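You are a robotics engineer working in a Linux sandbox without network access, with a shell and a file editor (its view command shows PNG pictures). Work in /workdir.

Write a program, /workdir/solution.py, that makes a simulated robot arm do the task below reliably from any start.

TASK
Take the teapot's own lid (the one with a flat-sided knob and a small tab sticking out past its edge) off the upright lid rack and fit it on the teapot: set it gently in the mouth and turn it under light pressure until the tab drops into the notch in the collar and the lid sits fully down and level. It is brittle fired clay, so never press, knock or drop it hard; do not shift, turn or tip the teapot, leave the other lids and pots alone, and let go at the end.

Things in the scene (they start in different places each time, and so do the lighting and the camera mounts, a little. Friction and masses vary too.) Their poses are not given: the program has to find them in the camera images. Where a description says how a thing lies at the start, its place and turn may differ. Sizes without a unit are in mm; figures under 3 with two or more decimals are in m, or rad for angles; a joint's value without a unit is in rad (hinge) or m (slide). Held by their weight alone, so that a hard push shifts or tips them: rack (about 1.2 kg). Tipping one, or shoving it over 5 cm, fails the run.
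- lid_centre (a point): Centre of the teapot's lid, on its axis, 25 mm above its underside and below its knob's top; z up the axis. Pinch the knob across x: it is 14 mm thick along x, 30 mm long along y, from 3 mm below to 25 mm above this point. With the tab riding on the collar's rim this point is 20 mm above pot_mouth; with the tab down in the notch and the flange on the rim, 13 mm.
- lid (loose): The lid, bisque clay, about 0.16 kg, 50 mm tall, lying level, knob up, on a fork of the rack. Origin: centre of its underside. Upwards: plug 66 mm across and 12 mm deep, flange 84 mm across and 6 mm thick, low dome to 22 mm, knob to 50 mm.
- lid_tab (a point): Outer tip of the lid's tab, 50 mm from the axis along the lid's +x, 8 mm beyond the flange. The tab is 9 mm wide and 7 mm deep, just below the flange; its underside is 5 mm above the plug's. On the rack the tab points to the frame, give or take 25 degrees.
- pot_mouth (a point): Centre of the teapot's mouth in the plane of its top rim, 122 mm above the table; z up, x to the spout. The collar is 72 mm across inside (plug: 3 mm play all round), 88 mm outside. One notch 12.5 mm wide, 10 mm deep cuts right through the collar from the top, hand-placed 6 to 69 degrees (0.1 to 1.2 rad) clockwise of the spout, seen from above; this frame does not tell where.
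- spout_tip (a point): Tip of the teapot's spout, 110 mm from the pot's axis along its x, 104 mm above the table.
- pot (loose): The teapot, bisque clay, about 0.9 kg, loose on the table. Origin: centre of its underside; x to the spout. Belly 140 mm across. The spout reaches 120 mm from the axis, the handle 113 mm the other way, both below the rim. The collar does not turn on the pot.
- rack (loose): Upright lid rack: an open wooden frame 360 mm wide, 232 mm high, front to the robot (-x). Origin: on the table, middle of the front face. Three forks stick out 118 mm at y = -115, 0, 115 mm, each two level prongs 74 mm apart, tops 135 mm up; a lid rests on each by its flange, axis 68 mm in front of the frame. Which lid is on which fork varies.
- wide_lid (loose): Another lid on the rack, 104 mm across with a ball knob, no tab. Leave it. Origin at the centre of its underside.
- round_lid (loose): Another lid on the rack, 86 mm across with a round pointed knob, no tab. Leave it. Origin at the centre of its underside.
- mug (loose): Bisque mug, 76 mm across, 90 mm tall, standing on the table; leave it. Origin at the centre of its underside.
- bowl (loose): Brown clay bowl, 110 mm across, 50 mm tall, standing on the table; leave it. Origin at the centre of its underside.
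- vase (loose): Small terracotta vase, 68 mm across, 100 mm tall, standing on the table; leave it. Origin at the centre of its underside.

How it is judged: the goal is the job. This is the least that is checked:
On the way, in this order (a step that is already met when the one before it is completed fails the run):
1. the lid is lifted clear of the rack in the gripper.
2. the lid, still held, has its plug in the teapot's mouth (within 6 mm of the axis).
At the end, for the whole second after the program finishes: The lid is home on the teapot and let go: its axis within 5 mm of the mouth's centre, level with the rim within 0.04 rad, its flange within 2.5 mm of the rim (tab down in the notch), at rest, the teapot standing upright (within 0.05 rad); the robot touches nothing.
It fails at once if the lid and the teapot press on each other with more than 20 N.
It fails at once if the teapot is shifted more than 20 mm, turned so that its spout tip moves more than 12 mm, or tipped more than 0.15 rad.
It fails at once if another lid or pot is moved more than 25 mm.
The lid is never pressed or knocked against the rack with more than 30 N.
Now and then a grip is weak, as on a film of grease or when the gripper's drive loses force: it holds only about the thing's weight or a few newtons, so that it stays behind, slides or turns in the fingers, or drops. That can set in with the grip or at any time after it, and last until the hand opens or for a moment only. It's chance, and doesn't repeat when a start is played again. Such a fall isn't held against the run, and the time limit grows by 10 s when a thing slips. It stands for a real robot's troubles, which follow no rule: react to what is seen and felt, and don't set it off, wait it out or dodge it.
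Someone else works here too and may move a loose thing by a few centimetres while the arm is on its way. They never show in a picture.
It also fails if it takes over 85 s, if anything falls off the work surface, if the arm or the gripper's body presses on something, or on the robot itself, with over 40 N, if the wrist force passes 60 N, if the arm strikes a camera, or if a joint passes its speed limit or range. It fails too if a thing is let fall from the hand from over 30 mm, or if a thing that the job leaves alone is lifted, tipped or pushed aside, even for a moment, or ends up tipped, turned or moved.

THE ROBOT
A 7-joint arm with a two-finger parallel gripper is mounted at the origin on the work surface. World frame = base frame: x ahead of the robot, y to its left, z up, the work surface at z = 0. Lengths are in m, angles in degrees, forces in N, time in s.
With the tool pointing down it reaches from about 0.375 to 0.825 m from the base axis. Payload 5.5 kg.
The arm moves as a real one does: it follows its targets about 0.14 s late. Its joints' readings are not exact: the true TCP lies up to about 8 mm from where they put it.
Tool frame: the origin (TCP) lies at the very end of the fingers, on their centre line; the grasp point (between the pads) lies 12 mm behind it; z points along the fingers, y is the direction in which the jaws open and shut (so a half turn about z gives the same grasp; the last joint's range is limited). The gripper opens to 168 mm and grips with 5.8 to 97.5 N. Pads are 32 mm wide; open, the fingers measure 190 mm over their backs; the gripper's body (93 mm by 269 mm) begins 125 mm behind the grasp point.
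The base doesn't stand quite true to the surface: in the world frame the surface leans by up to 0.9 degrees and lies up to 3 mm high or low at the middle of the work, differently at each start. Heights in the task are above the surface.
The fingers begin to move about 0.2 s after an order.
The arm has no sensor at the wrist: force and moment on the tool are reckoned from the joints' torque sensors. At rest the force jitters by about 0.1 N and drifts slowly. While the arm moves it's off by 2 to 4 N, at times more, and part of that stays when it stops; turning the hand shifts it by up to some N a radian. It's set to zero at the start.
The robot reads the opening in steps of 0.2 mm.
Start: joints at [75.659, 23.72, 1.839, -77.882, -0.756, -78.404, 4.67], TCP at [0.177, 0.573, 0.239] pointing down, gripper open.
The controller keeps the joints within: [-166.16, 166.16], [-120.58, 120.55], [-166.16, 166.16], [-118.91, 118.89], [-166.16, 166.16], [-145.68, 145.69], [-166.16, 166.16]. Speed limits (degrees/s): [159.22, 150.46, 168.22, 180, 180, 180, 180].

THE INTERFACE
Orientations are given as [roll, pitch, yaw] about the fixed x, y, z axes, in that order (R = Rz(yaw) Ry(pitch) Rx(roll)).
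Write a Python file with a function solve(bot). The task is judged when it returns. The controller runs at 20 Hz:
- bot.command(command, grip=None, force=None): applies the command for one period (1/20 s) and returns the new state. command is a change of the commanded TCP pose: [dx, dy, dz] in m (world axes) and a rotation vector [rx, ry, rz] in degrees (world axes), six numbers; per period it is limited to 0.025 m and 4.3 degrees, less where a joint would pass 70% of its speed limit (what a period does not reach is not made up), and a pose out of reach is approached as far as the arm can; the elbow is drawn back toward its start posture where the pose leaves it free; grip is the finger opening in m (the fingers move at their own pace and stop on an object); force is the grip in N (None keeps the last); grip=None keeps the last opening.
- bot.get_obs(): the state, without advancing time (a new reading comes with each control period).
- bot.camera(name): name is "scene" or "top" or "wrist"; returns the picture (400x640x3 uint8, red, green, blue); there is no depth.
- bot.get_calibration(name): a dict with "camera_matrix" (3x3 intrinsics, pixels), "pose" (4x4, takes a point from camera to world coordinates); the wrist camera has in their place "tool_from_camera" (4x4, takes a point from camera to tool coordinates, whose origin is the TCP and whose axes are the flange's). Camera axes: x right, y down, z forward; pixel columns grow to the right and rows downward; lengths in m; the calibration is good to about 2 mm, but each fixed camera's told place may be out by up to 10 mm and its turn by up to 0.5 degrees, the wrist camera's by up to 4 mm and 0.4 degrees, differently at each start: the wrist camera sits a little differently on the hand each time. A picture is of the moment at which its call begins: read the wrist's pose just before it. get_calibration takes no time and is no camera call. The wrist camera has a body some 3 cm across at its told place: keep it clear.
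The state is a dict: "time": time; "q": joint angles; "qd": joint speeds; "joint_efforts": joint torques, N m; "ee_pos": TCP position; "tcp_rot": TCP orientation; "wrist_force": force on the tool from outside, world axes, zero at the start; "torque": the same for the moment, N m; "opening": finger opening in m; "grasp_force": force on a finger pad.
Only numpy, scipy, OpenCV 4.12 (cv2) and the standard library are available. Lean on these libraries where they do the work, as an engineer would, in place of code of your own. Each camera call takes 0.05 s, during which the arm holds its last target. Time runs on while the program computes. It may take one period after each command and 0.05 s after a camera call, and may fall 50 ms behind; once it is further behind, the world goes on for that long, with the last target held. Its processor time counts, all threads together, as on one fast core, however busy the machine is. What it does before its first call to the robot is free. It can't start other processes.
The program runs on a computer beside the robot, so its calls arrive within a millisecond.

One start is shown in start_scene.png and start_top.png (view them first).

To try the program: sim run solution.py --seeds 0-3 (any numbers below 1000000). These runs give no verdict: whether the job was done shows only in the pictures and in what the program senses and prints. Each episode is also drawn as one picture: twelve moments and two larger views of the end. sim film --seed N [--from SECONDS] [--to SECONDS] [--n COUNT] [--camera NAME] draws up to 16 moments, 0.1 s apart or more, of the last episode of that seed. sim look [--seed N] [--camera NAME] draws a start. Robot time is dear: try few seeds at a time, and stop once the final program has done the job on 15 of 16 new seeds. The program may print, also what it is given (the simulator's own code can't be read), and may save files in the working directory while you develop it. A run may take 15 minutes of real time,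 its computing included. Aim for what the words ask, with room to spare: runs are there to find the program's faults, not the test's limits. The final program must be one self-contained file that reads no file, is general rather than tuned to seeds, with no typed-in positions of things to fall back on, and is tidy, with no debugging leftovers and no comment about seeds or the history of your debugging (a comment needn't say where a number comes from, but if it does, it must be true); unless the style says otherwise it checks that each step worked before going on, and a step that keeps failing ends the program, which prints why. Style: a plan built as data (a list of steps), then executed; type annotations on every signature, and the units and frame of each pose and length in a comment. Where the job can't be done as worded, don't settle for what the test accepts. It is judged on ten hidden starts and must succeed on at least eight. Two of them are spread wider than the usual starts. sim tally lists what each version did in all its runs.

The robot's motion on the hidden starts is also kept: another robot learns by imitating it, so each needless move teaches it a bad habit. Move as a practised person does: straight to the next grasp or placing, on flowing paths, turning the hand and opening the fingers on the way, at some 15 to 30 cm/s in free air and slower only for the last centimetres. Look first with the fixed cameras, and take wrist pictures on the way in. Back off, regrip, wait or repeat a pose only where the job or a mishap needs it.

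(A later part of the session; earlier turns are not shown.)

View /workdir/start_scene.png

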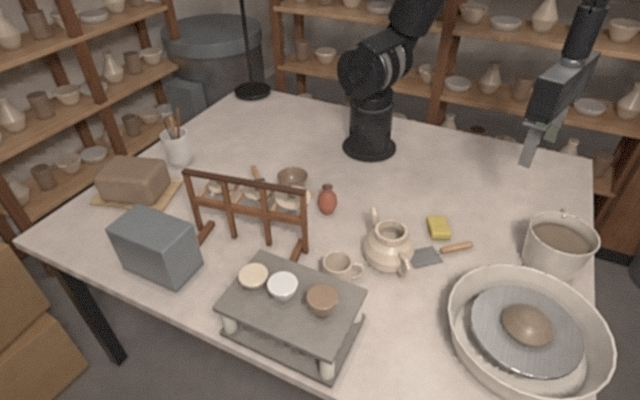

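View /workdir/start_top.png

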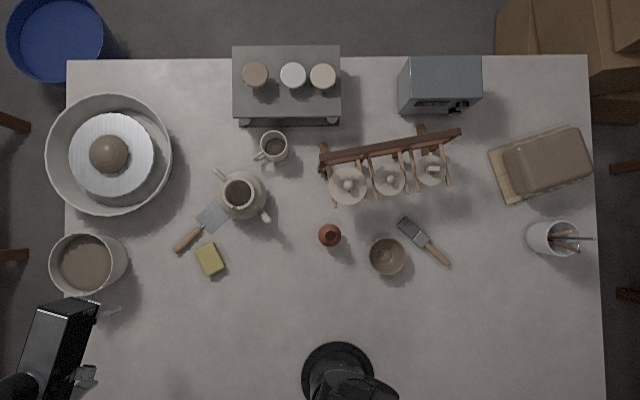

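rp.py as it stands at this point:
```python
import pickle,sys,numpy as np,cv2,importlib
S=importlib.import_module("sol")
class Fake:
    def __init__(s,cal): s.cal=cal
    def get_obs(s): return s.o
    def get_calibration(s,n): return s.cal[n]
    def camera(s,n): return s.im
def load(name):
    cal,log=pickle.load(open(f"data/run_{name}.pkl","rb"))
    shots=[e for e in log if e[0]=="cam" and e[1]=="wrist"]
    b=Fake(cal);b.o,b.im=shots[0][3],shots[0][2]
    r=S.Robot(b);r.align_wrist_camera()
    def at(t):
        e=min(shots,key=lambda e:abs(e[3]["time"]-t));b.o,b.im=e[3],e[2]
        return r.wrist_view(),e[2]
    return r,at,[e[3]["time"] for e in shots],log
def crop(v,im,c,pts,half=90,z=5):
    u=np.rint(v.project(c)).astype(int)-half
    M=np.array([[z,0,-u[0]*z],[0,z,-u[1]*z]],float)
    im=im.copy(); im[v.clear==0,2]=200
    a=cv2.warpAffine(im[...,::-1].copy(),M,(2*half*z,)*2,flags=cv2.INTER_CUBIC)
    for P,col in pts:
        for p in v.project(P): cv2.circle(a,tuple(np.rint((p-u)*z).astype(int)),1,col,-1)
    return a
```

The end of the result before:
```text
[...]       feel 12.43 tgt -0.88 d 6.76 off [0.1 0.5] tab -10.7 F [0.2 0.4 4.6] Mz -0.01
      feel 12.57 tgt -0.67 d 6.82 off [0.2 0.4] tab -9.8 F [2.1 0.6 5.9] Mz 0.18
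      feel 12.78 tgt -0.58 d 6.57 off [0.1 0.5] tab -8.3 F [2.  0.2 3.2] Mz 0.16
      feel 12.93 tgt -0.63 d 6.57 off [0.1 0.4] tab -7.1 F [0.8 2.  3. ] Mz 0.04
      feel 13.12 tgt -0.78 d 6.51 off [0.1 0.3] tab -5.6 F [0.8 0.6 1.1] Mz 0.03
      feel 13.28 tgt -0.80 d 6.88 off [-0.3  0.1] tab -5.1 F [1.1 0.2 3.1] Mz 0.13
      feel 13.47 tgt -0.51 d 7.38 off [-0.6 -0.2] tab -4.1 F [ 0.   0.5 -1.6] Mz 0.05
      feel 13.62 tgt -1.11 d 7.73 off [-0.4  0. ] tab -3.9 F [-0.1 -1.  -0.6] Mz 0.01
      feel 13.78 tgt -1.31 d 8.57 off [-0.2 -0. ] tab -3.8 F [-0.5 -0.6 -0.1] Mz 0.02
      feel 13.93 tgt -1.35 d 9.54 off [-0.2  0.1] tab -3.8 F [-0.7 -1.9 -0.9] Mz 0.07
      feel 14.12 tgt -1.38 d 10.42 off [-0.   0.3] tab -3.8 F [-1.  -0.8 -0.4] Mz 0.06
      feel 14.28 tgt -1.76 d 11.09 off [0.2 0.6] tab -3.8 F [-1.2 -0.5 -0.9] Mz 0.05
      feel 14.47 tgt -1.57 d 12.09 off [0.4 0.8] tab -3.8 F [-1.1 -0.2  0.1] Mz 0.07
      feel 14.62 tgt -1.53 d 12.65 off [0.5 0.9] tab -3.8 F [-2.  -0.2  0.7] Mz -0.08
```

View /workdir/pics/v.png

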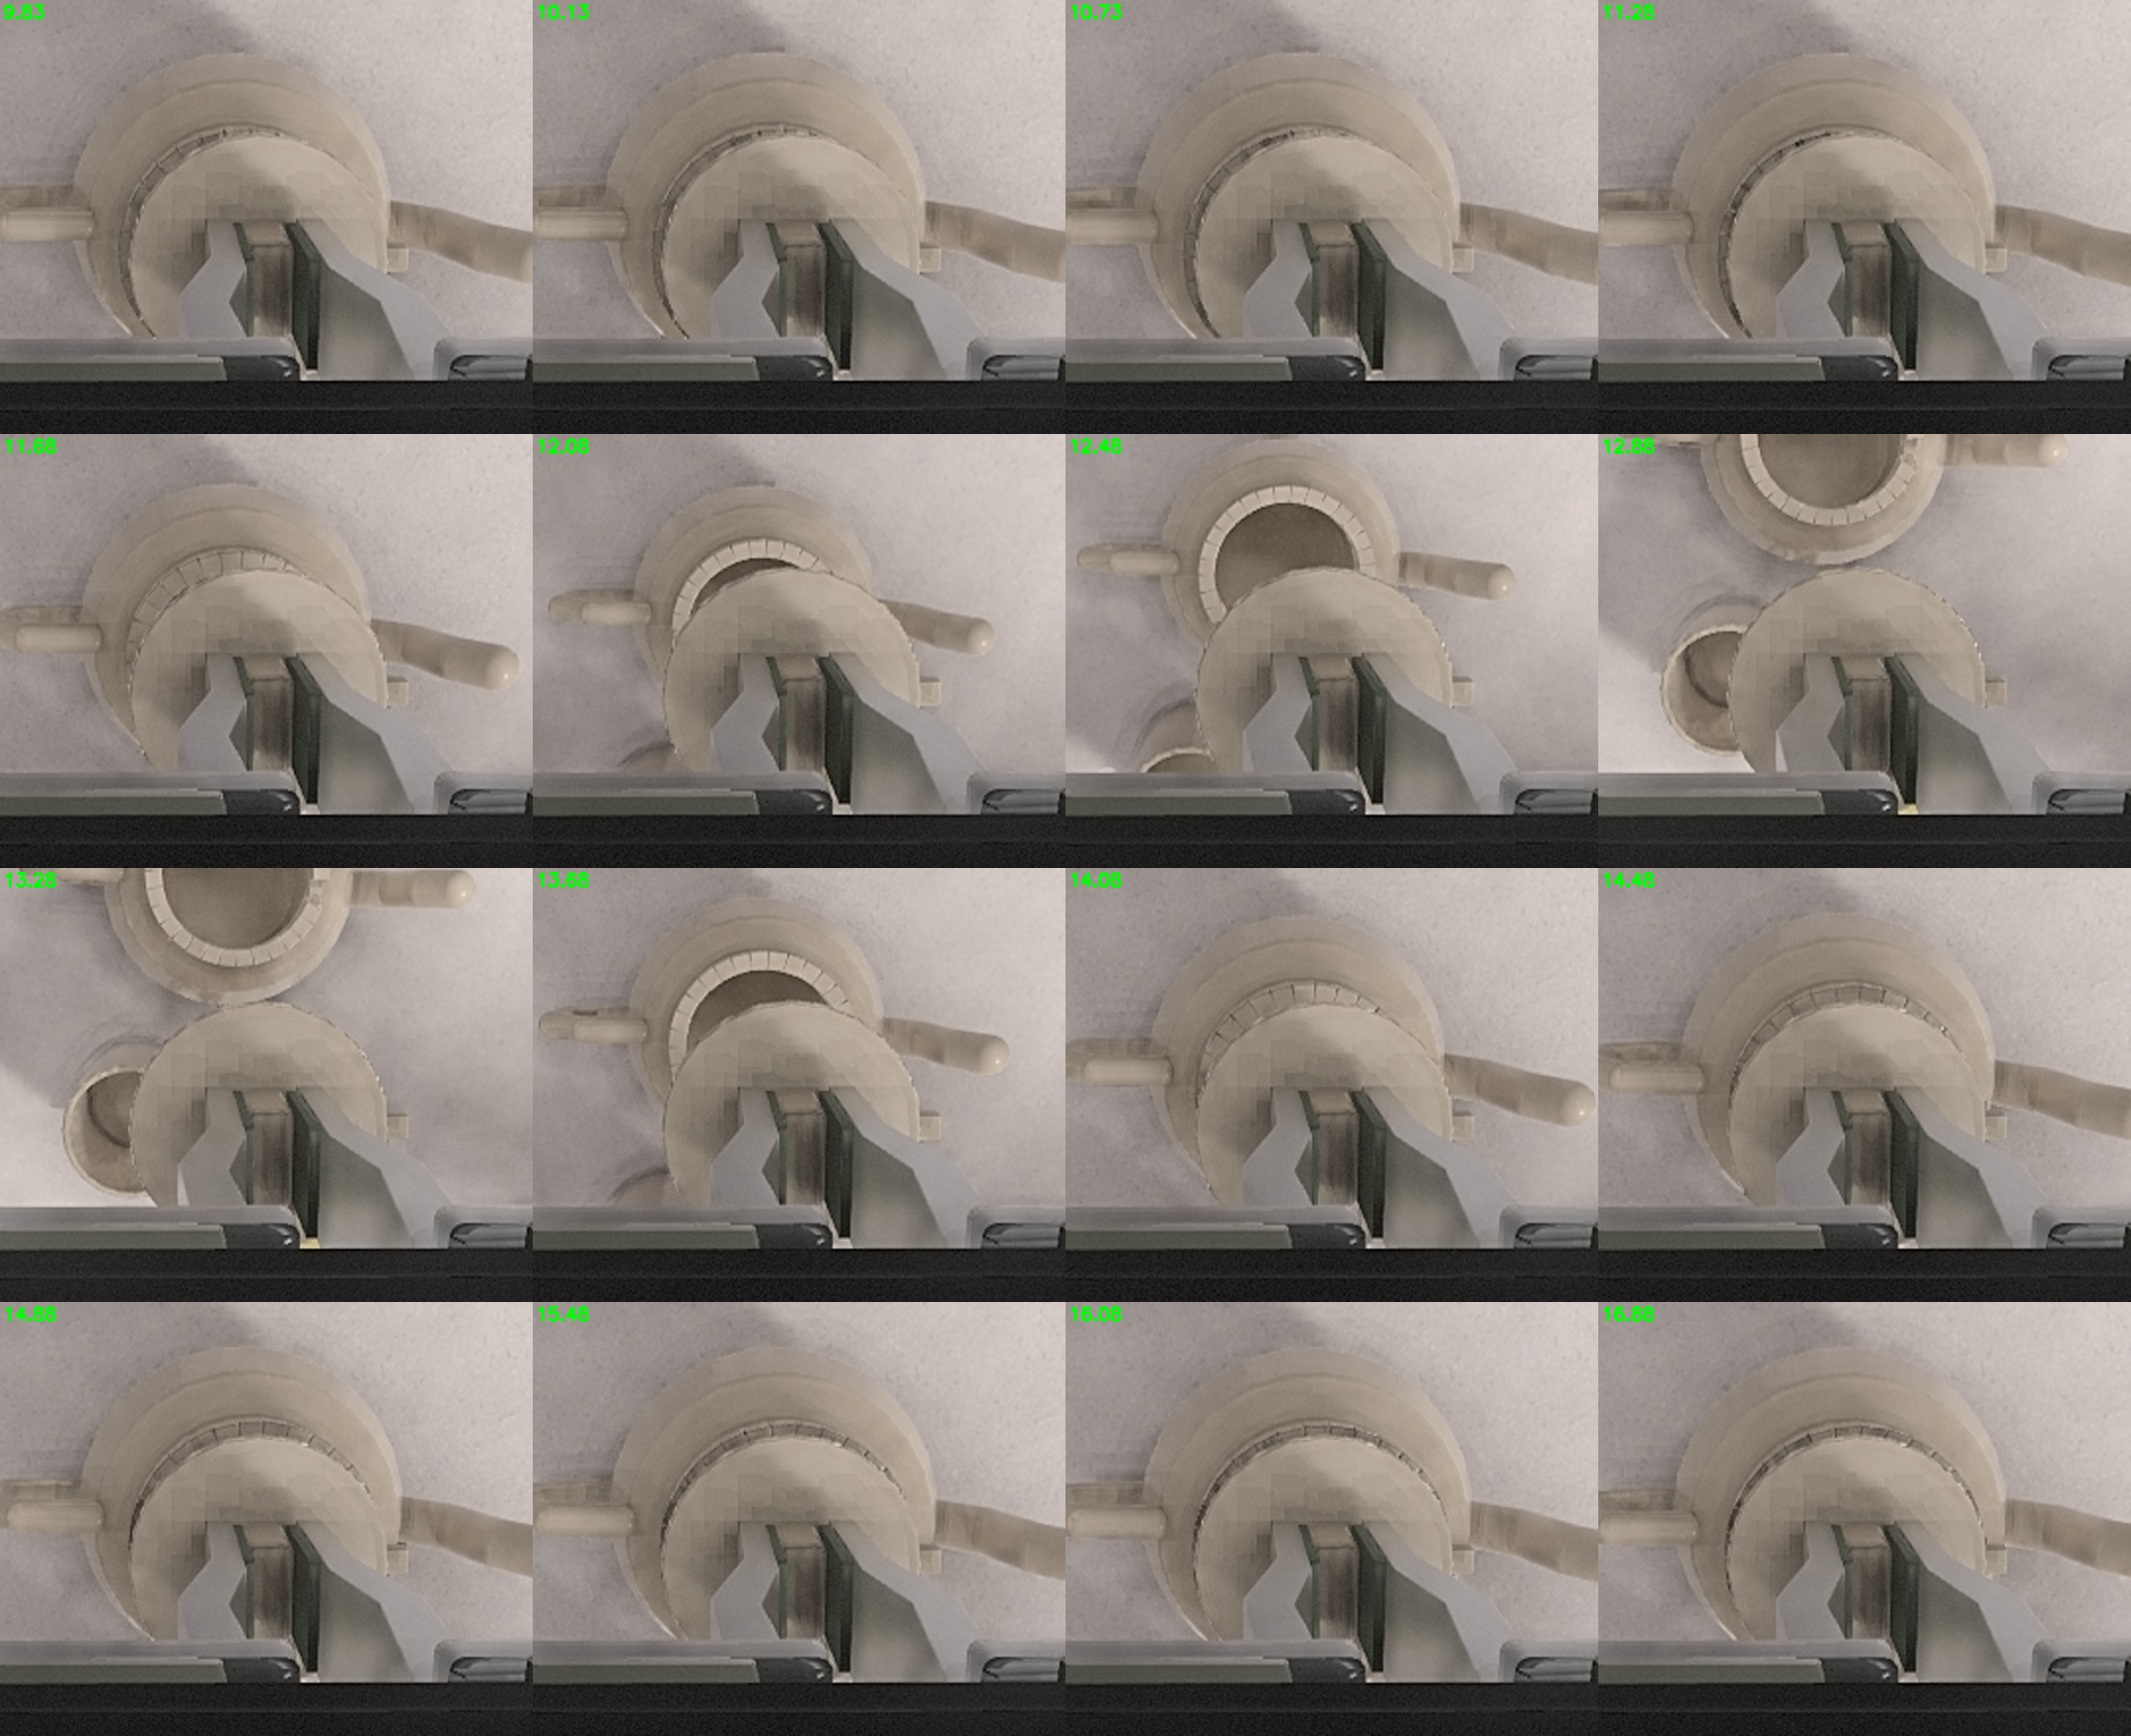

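```bash
cd /workdir; cat > t5.py <<'E'
from rp import *
from sol import *
import sol
R={"ccf207":([.5742,.2933,.1232-.0045+.005],6.2,10.9,np.pi/2,[.0007,-.0002,.0298]),"4c9258":([.6005,.2835,.125-.0033+.005],7.5,16.5,-np.pi/2,[.0005,0,.0305]),"de8d96":([.4795,.2285,.1253-.0046+.005],6.1,9.9,-np.pi/2,[0,0,.03]),"132e28":([.4037,.414,.1298-.0068+.005],7.5,12,np.pi/2,[0,0,.03])}
for n,(m,t0,t1,tih,held) in R.items():
    r,at,ts,log=load(n);m=np.array(m);print(n)
    for t in ts:
        if not t0<t<t1: continue
        v,im=at(t); v=v.behind(lid_body(r.to_world(np.array(held)),r.pose[3]+tih))
        s=f"{t:.2f} h {(v.pose[2,3]-m[2])*1e3:.0f} lat {np.linalg.norm((v.pose[:3,3]-m)[:2])*1e3:.0f} "
        for name,ol,mn in(("in",mouth_outline(v,m),.5),("out",turned_outline(v,m,((.044,0),),any_edge),.5),("belly",belly_outline(v,m),.45)):
            f=fit_outline(v,ol,m,.003,.004); f=fit_outline(v,ol,f.origin,.002,.008)
            s+=f"| {name} {' '.join(f'{x:5.1f}' for x in (f.origin-m)*1e3)} {f.support:.2f} " if f.seen>mn else "|"+" "*(24+len(name))
        print(s)
E
python3 t5.py
```

```bash
cd /workdir; cat > t6.py <<'E'
from rp import *
from sol import *
def limbs(view,mouth,spout):
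    line=np.array([np.linspace(a,b,4) for a,b in(SPOUT[0][1:3],SPOUT[0][2:4],HANDLE[0][1:3])]).reshape(-1,2)
    ang=spout+np.radians(np.arange(-24,24.1,.5))
    pts=mouth+(line[:,1:,None]-RIM_HEIGHT)*UP+line[:,:1,None]*heading(ang)
    red=np.clip(view.sample(view.project(pts))[...,1],0,.15)
    return np.where(view.sees(pts),red,np.nan)
def turned(a,b):
    c=[np.nanmean((a[:,16:-16]-b[:,16+k:b.shape[1]-16+k])**2) for k in range(-16,17)]
    return (np.argmin(c)-16)/2,min(c)/np.mean(c)
R={"ccf207":([.5742,.2933,.1237],10.7,17,172),"4c9258":([.6005,.2835,.1267],16.3,20,232),"de8d96":([.4795,.2285,.1257],9.6,13,96),"132e28":([.4037,.414,.128],11.8,15,200)}
for n,(m,t0,t1,sp) in R.items():
    r,at,ts,log=load(n);m=np.array(m);ref=None;s=n
    for t in ts:
        if t0<t<t1:
            v,im=at(t);l=limbs(v,m,np.radians(sp))
            if ref is None: ref=l;y0=r.pose[3];s+=f" vis {np.isfinite(l).mean():.2f}"
            d,q=turned(ref,l);s+=f"\n  {t:.2f} hand {np.degrees(wrap(r.pose[3]-y0)):.1f} pot {d} q {q:.2f}"
    print(s)
E
python3 t6.py
```

```text
ccf207
6.33 h 403 lat 249 | in   1.2  -1.8   3.5 0.97 | out   1.0  -3.1   5.6 0.91 | belly   3.0   3.6   0.6 0.67 
6.53 h 402 lat 200 | in   0.9  -1.4   3.3 0.93 | out   0.7  -1.7   3.1 0.90 | belly   1.9   5.0  -8.8 0.66 
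6.72 h 401 lat 152 | in   0.5  -1.1   2.6 0.93 | out   0.4  -1.2   2.3 0.89 | belly   2.5   3.0  -0.9 0.62 
6.92 h 400 lat 105 | in   0.2  -0.7   1.9 0.91 | out  -0.0  -0.9   1.0 0.77 | belly   1.2   2.7  -7.1 0.68 
7.12 h 398 lat 61 | in  -0.2  -0.6   1.5 0.88 | out  -0.4  -0.7   0.9 0.94 | belly   0.6  -2.5   1.6 0.81 
7.33 h 396 lat 22 | in   0.3  -0.3 -10.8 0.84 | out  -0.6  -0.7   0.6 0.90 | belly   0.5  -2.4   3.2 0.74 
7.53 h 389 lat 30 | in  -0.8  -0.6  -2.0 0.78 | out  -0.8  -0.7   0.2 0.83 | belly   1.7   0.8   1.3 0.71 
7.72 h 366 lat 63 |                          |                           | belly   1.4   0.9   2.1 0.85 
7.92 h 330 lat 72 |                          |                           | belly   1.2   0.7   0.8 0.81 
8.12 h 305 lat 71 |                          |                           | belly   1.3   0.7  -0.3 0.82 
8.32 h 288 lat 72 |                          |                           | belly  -0.3  -0.7  -4.5 0.80 
8.53 h 279 lat 72 |                          |                           | belly   1.3   0.4   1.2 0.75 
8.72 h 274 lat 72 |                          |                           | belly  -0.5  -0.7  -2.6 0.78 
8.93 h 271 lat 72 |                          |                           | belly  -0.3  -0.7  -4.9 0.76 
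9.22 h 269 lat 72 |                          |                           | belly   1.4   0.2   1.2 0.81 
9.53 h 267 lat 72 |                          |                           | belly   1.4   0.5  -3.3 0.73 
9.82 h 265 lat 72 |                          |                           | belly   1.4   0.3   1.0 0.81 
10.12 h 264 lat 72 |                          |                           | belly   1.6   0.4  -0.8 0.76 
10.43 h 262 lat 72 |                          |                           | belly   1.6   0.1  -0.0 0.77 
10.72 h 261 lat 72 |                          |                           | belly  -0.2  -0.8  -0.7 0.73 
4c9258
7.63 h 406 lat 233 | in   1.4  -0.7   1.9 0.97 | out   1.3  -0.5   0.9 0.90 | belly   2.6   4.6  -3.6 0.60 
7.83 h 408 lat 189 | in   1.3  -0.4   1.8 0.97 | out   1.2  -0.6   2.0 0.97 | belly   1.4   5.2 -11.4 0.68 
8.03 h 410 lat 141 | in   1.2  -0.1   1.4 0.96 | out   1.2  -0.0   1.1 0.90 | belly   1.7   2.9  -1.2 0.63 
8.23 h 410 lat 100 | in   0.8  -0.1   1.3 0.94 | out   0.9  -0.3   1.2 0.91 | belly  -1.1   0.0  -1.7 0.70 
8.43 h 404 lat 77 | in   0.7  -0.2   1.0 0.94 | out   0.9  -0.3   0.9 0.98 | belly  -0.3  -0.5  -6.0 0.78 
8.63 h 381 lat 77 |                          |                           | belly  -0.5  -0.4  -4.7 0.58 
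8.83 h 345 lat 79 |                          |                           | belly  -0.1  -0.3  -3.3 0.69 
9.03 h 316 lat 78 |                          |                           | belly  -0.2  -1.2  -6.8 0.74 
9.23 h 298 lat 77 |                          |                           | belly   0.0  -1.0  -7.1 0.84 
9.43 h 288 lat 76 |                          |                           | belly  -0.2  -1.0  -7.0 0.72 
9.63 h 282 lat 76 |                          |                           | belly  -0.2  -0.9  -7.1 0.72 
9.83 h 279 lat 77 |                          |                           | belly  -0.6  -1.3  -6.3 0.67 
10.13 h 276 lat 77 |                          |                           | belly  -0.2  -0.8  -7.2 0.73 
10.43 h 273 lat 77 |                          |                           | belly  -0.2  -0.9  -6.9 0.73 
10.73 h 272 lat 77 |                          |                           | belly  -0.5  -1.5  -5.4 0.68 
11.03 h 271 lat 77 |                          |                           | belly  -0.5  -1.7  -4.4 0.66 
11.28 h 271 lat 77 |                          |                           | belly  -0.1  -0.9  -7.3 0.75 
11.48 h 279 lat 75 |                          |                           | belly  -0.2  -1.0  -7.7 0.64 
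11.68 h 314 lat 76 |                          |                           | belly  -0.1  -0.5  -2.4 0.61 
11.88 h 360 lat 76 |                          |                           | belly  -0.4  -0.1  -1.3 0.66 
12.08 h 390 lat 76 |                          |                           | belly  -0.2  -0.1  -2.6 0.69 
12.28 h 401 lat 74 |                          |                           | belly  -0.1   0.1  -2.3 0.75 
12.48 h 402 lat 53 | in   0.3   0.1  -3.1 1.00 | out   0.3   0.1  -1.2 0.96 | belly  -0.7  -0.3  -1.5 0.68 
12.68 h 403 lat 25 | in  -0.0   0.3  -1.3 0.94 | out   0.1   0.4  -0.6 0.96 | belly  -0.9  -0.1  -1.3 0.59 
12.88 h 403 lat 34 | in   0.0   0.4  -1.1 0.89 | out   0.1   0.6  -1.5 0.92 | belly  -1.6   0.1  -4.1 0.39 
13.08 h 399 lat 41 | in   0.1   0.6  -0.8 0.92 | out   0.1   0.7  -1.4 0.97 | belly  -3.0   0.9  -8.4 0.63 
13.28 h 397 lat 32 | in   0.0   0.4  -1.7 0.87 | out   0.1   0.6  -1.1 0.93 | belly  -1.7   3.8  -5.0 0.58 
13.48 h 390 lat 35 | in   0.1   0.1  -1.5 0.97 | out   0.2   0.2  -1.5 0.94 | belly  -0.6   1.5   3.4 0.70 
13.68 h 370 lat 66 |                          |                           | belly   0.2   0.6  -1.4 0.59 
13.88 h 337 lat 74 |                          |                           | belly  -0.1  -0.3  -2.9 0.77 
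14.08 h 309 lat 75 |                          |                           | belly  -0.2  -0.7  -0.1 0.69 
14.28 h 294 lat 74 |                          |                           | belly  -0.2  -0.8  -2.4 0.62 
14.48 h 285 lat 75 |                          |                           | belly  -0.2  -1.1  -2.5 0.72 
14.68 h 280 lat 75 |                          |                           | belly  -0.3  -1.1  -2.3 0.64 
14.88 h 277 lat 74 |                          |                           | belly  -0.3  -1.5  -3.9 0.66 
15.18 h 274 lat 74 |                          |                           | belly  -0.5  -1.4  -4.2 0.62 
15.48 h 272 lat 75 |                          |                           | belly  -0.3  -1.2  -4.2 0.62 
15.78 h 270 lat 75 |                          |                           | belly  -0.3  -1.4  -6.1 0.74 
16.08 h 269 lat 75 |                          |                           | belly  -0.2  -1.1  -6.6 0.64 
16.38 h 267 lat 75 |                          |                           | belly  -0.2  -1.1  -6.2 0.69 
de8d96
6.22 h 403 lat 75 | in   0.7  -0.9   1.3 0.91 | out   0.7  -1.2   0.8 0.91 | belly   1.4  -2.5  -1.1 0.62 
6.42 h 401 lat 38 | in   0.2  -0.2  -0.7 0.84 | out   0.1  -0.5   0.6 0.91 | belly  -0.1   1.4 -11.8 0.78 
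6.62 h 389 lat 49 | in  -0.4  -0.3  -2.3 0.92 | out  -0.4  -0.3  -0.1 0.88 | belly   0.1   1.3  -2.5 0.72 
6.83 h 358 lat 67 |                          |                           | belly  -0.2   1.3  -2.7 0.77 
7.03 h 322 lat 72 |                          |                           | belly  -0.3   1.1  -2.2 0.77 
7.22 h 301 lat 71 |                          |                           | belly  -0.6   1.1  -3.4 0.85 
7.42 h 289 lat 71 |                          |                           | belly  -0.5   1.0  -3.1 0.72 
7.62 h 282 lat 71 |                          |                           | belly  -0.7   1.1  -4.3 0.75 
7.83 h 278 lat 71 |                          |                           | belly  -0.3   1.6  -3.5 0.74 
8.22 h 274 lat 72 |                          |                           | belly  -0.7   0.9  -5.5 0.74 
8.53 h 273 lat 72 |                          |                           | belly  -0.5   1.0  -5.2 0.71 
8.82 h 271 lat 72 |                          |                           | belly  -0.6   1.0  -4.3 0.71 
9.12 h 269 lat 72 |                          |                           | belly  -0.5   1.0  -5.2 0.66 
9.43 h 267 lat 72 |                          |                           | belly  -0.7   0.9  -4.9 0.75 
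9.72 h 266 lat 72 |                          |                           | belly  -0.5   1.0  -5.5 0.75 
132e28
7.58 h 398 lat 209 | in   1.5  -0.7   2.8 0.93 | out   2.0  -1.7   4.8 0.89 | belly  -1.7   3.3  -4.7 0.60 
7.78 h 397 lat 148 | in   1.1  -0.4   2.5 0.92 | out   1.2  -0.6   2.9 0.84 | belly  -2.1   1.8  -2.0 0.74 
7.97 h 395 lat 92 | in   0.4  -0.1   1.7 0.93 | out   0.7  -0.1   1.1 0.80 | belly  -1.0   1.3  -5.1 0.80 
8.18 h 390 lat 56 | in   0.1  -0.2   1.8 0.98 | out   0.1   0.1  -1.6 0.81 | belly  -0.2   0.5  -8.1 0.80 
8.38 h 369 lat 66 |                          |                           | belly   0.9   1.1  -0.0 0.71 
8.57 h 336 lat 75 |                          |                           | belly   1.1   1.5  -0.4 0.69 
8.78 h 307 lat 74 |                          |                           | belly  -1.5   0.3  -2.2 0.81 
8.97 h 291 lat 74 |                          |                           | belly  -1.2   0.2  -2.6 0.80 
9.18 h 282 lat 74 |                          |                           | belly  -0.8   0.2  -1.9 0.75 
9.38 h 277 lat 74 |                          |                           | belly  -1.3   0.2  -2.2 0.81 
9.57 h 274 lat 73 |                          |                           | belly  -1.0   0.3  -3.3 0.75 
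9.88 h 272 lat 72 |                          |                           | belly  -0.8   0.3  -3.7 0.66 
10.18 h 270 lat 72 |                          |                           | belly  -1.1   0.2  -2.3 0.85 
10.47 h 269 lat 73 |                          |                           | belly  -0.7   0.2  -2.7 0.70 
10.78 h 268 lat 73 |                          |                           | belly  -1.1   0.2  -2.7 0.80 
11.07 h 267 lat 73 |                          |                           | belly  -0.5   0.4  -3.6 0.75 
11.38 h 265 lat 73 |                          |                           | belly  -1.2   0.1  -2.6 0.73 
11.68 h 264 lat 73 |                          |                           | belly  -0.6   0.3  -2.8 0.73
```

```text
ccf207 vis 0.84
  10.72 hand 0.0 pot 0.0 q 0.00
  11.53 hand 2.7 pot 0.0 q 0.03
  11.88 hand 5.3 pot 0.0 q 0.03
  12.22 hand 8.1 pot 0.0 q 0.04
  12.57 hand 10.8 pot 0.0 q 0.04
  12.93 hand 13.5 pot 0.0 q 0.05
  13.88 hand 15.0 pot 0.0 q 0.04
  14.22 hand 15.2 pot 0.0 q 0.05
  14.57 hand 17.4 pot 1.0 q 0.05
  14.93 hand 20.1 pot 3.0 q 0.05
  15.28 hand 22.8 pot 4.0 q 0.05
  15.62 hand 24.3 pot 6.0 q 0.04
  15.97 hand 21.8 pot 6.0 q 0.04
  16.32 hand 21.3 pot 6.0 q 0.04
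  16.68 hand 21.2 pot 6.0 q 0.04
4c9258 vis 0.97
  16.38 hand 0.0 pot 0.0 q 0.00
  16.88 hand -1.5 pot 0.0 q 0.01
  17.23 hand -4.3 pot 0.0 q 0.01
  18.18 hand -7.1 pot 0.0 q 0.00
  18.53 hand -9.5 pot 0.0 q 0.00
  18.88 hand -11.2 pot 0.0 q 0.01
  19.23 hand -11.3 pot 0.5 q 0.01
  19.58 hand -11.2 pot 0.5 q 0.01
  19.93 hand -11.2 pot 0.5 q 0.01
de8d96 vis 0.67
  9.72 hand 0.0 pot 0.0 q 0.00
  10.18 hand 1.5 pot 0.0 q 0.00
  10.53 hand 4.2 pot 0.0 q 0.00
  11.78 hand 6.8 pot -1.5 q 0.01
  12.12 hand 6.8 pot -1.5 q 0.01
132e28 vis 0.34
  12.62 hand 0.0 pot 0.0 q 0.00
  12.97 hand 2.7 pot 0.0 q 0.01
  13.32 hand 4.5 pot 0.0 q 0.01
  13.97 hand 5.5 pot 0.0 q 0.02
  14.32 hand 5.5 pot -0.5 q 0.01
  14.68 hand 5.5 pot -0.5 q 0.02
```

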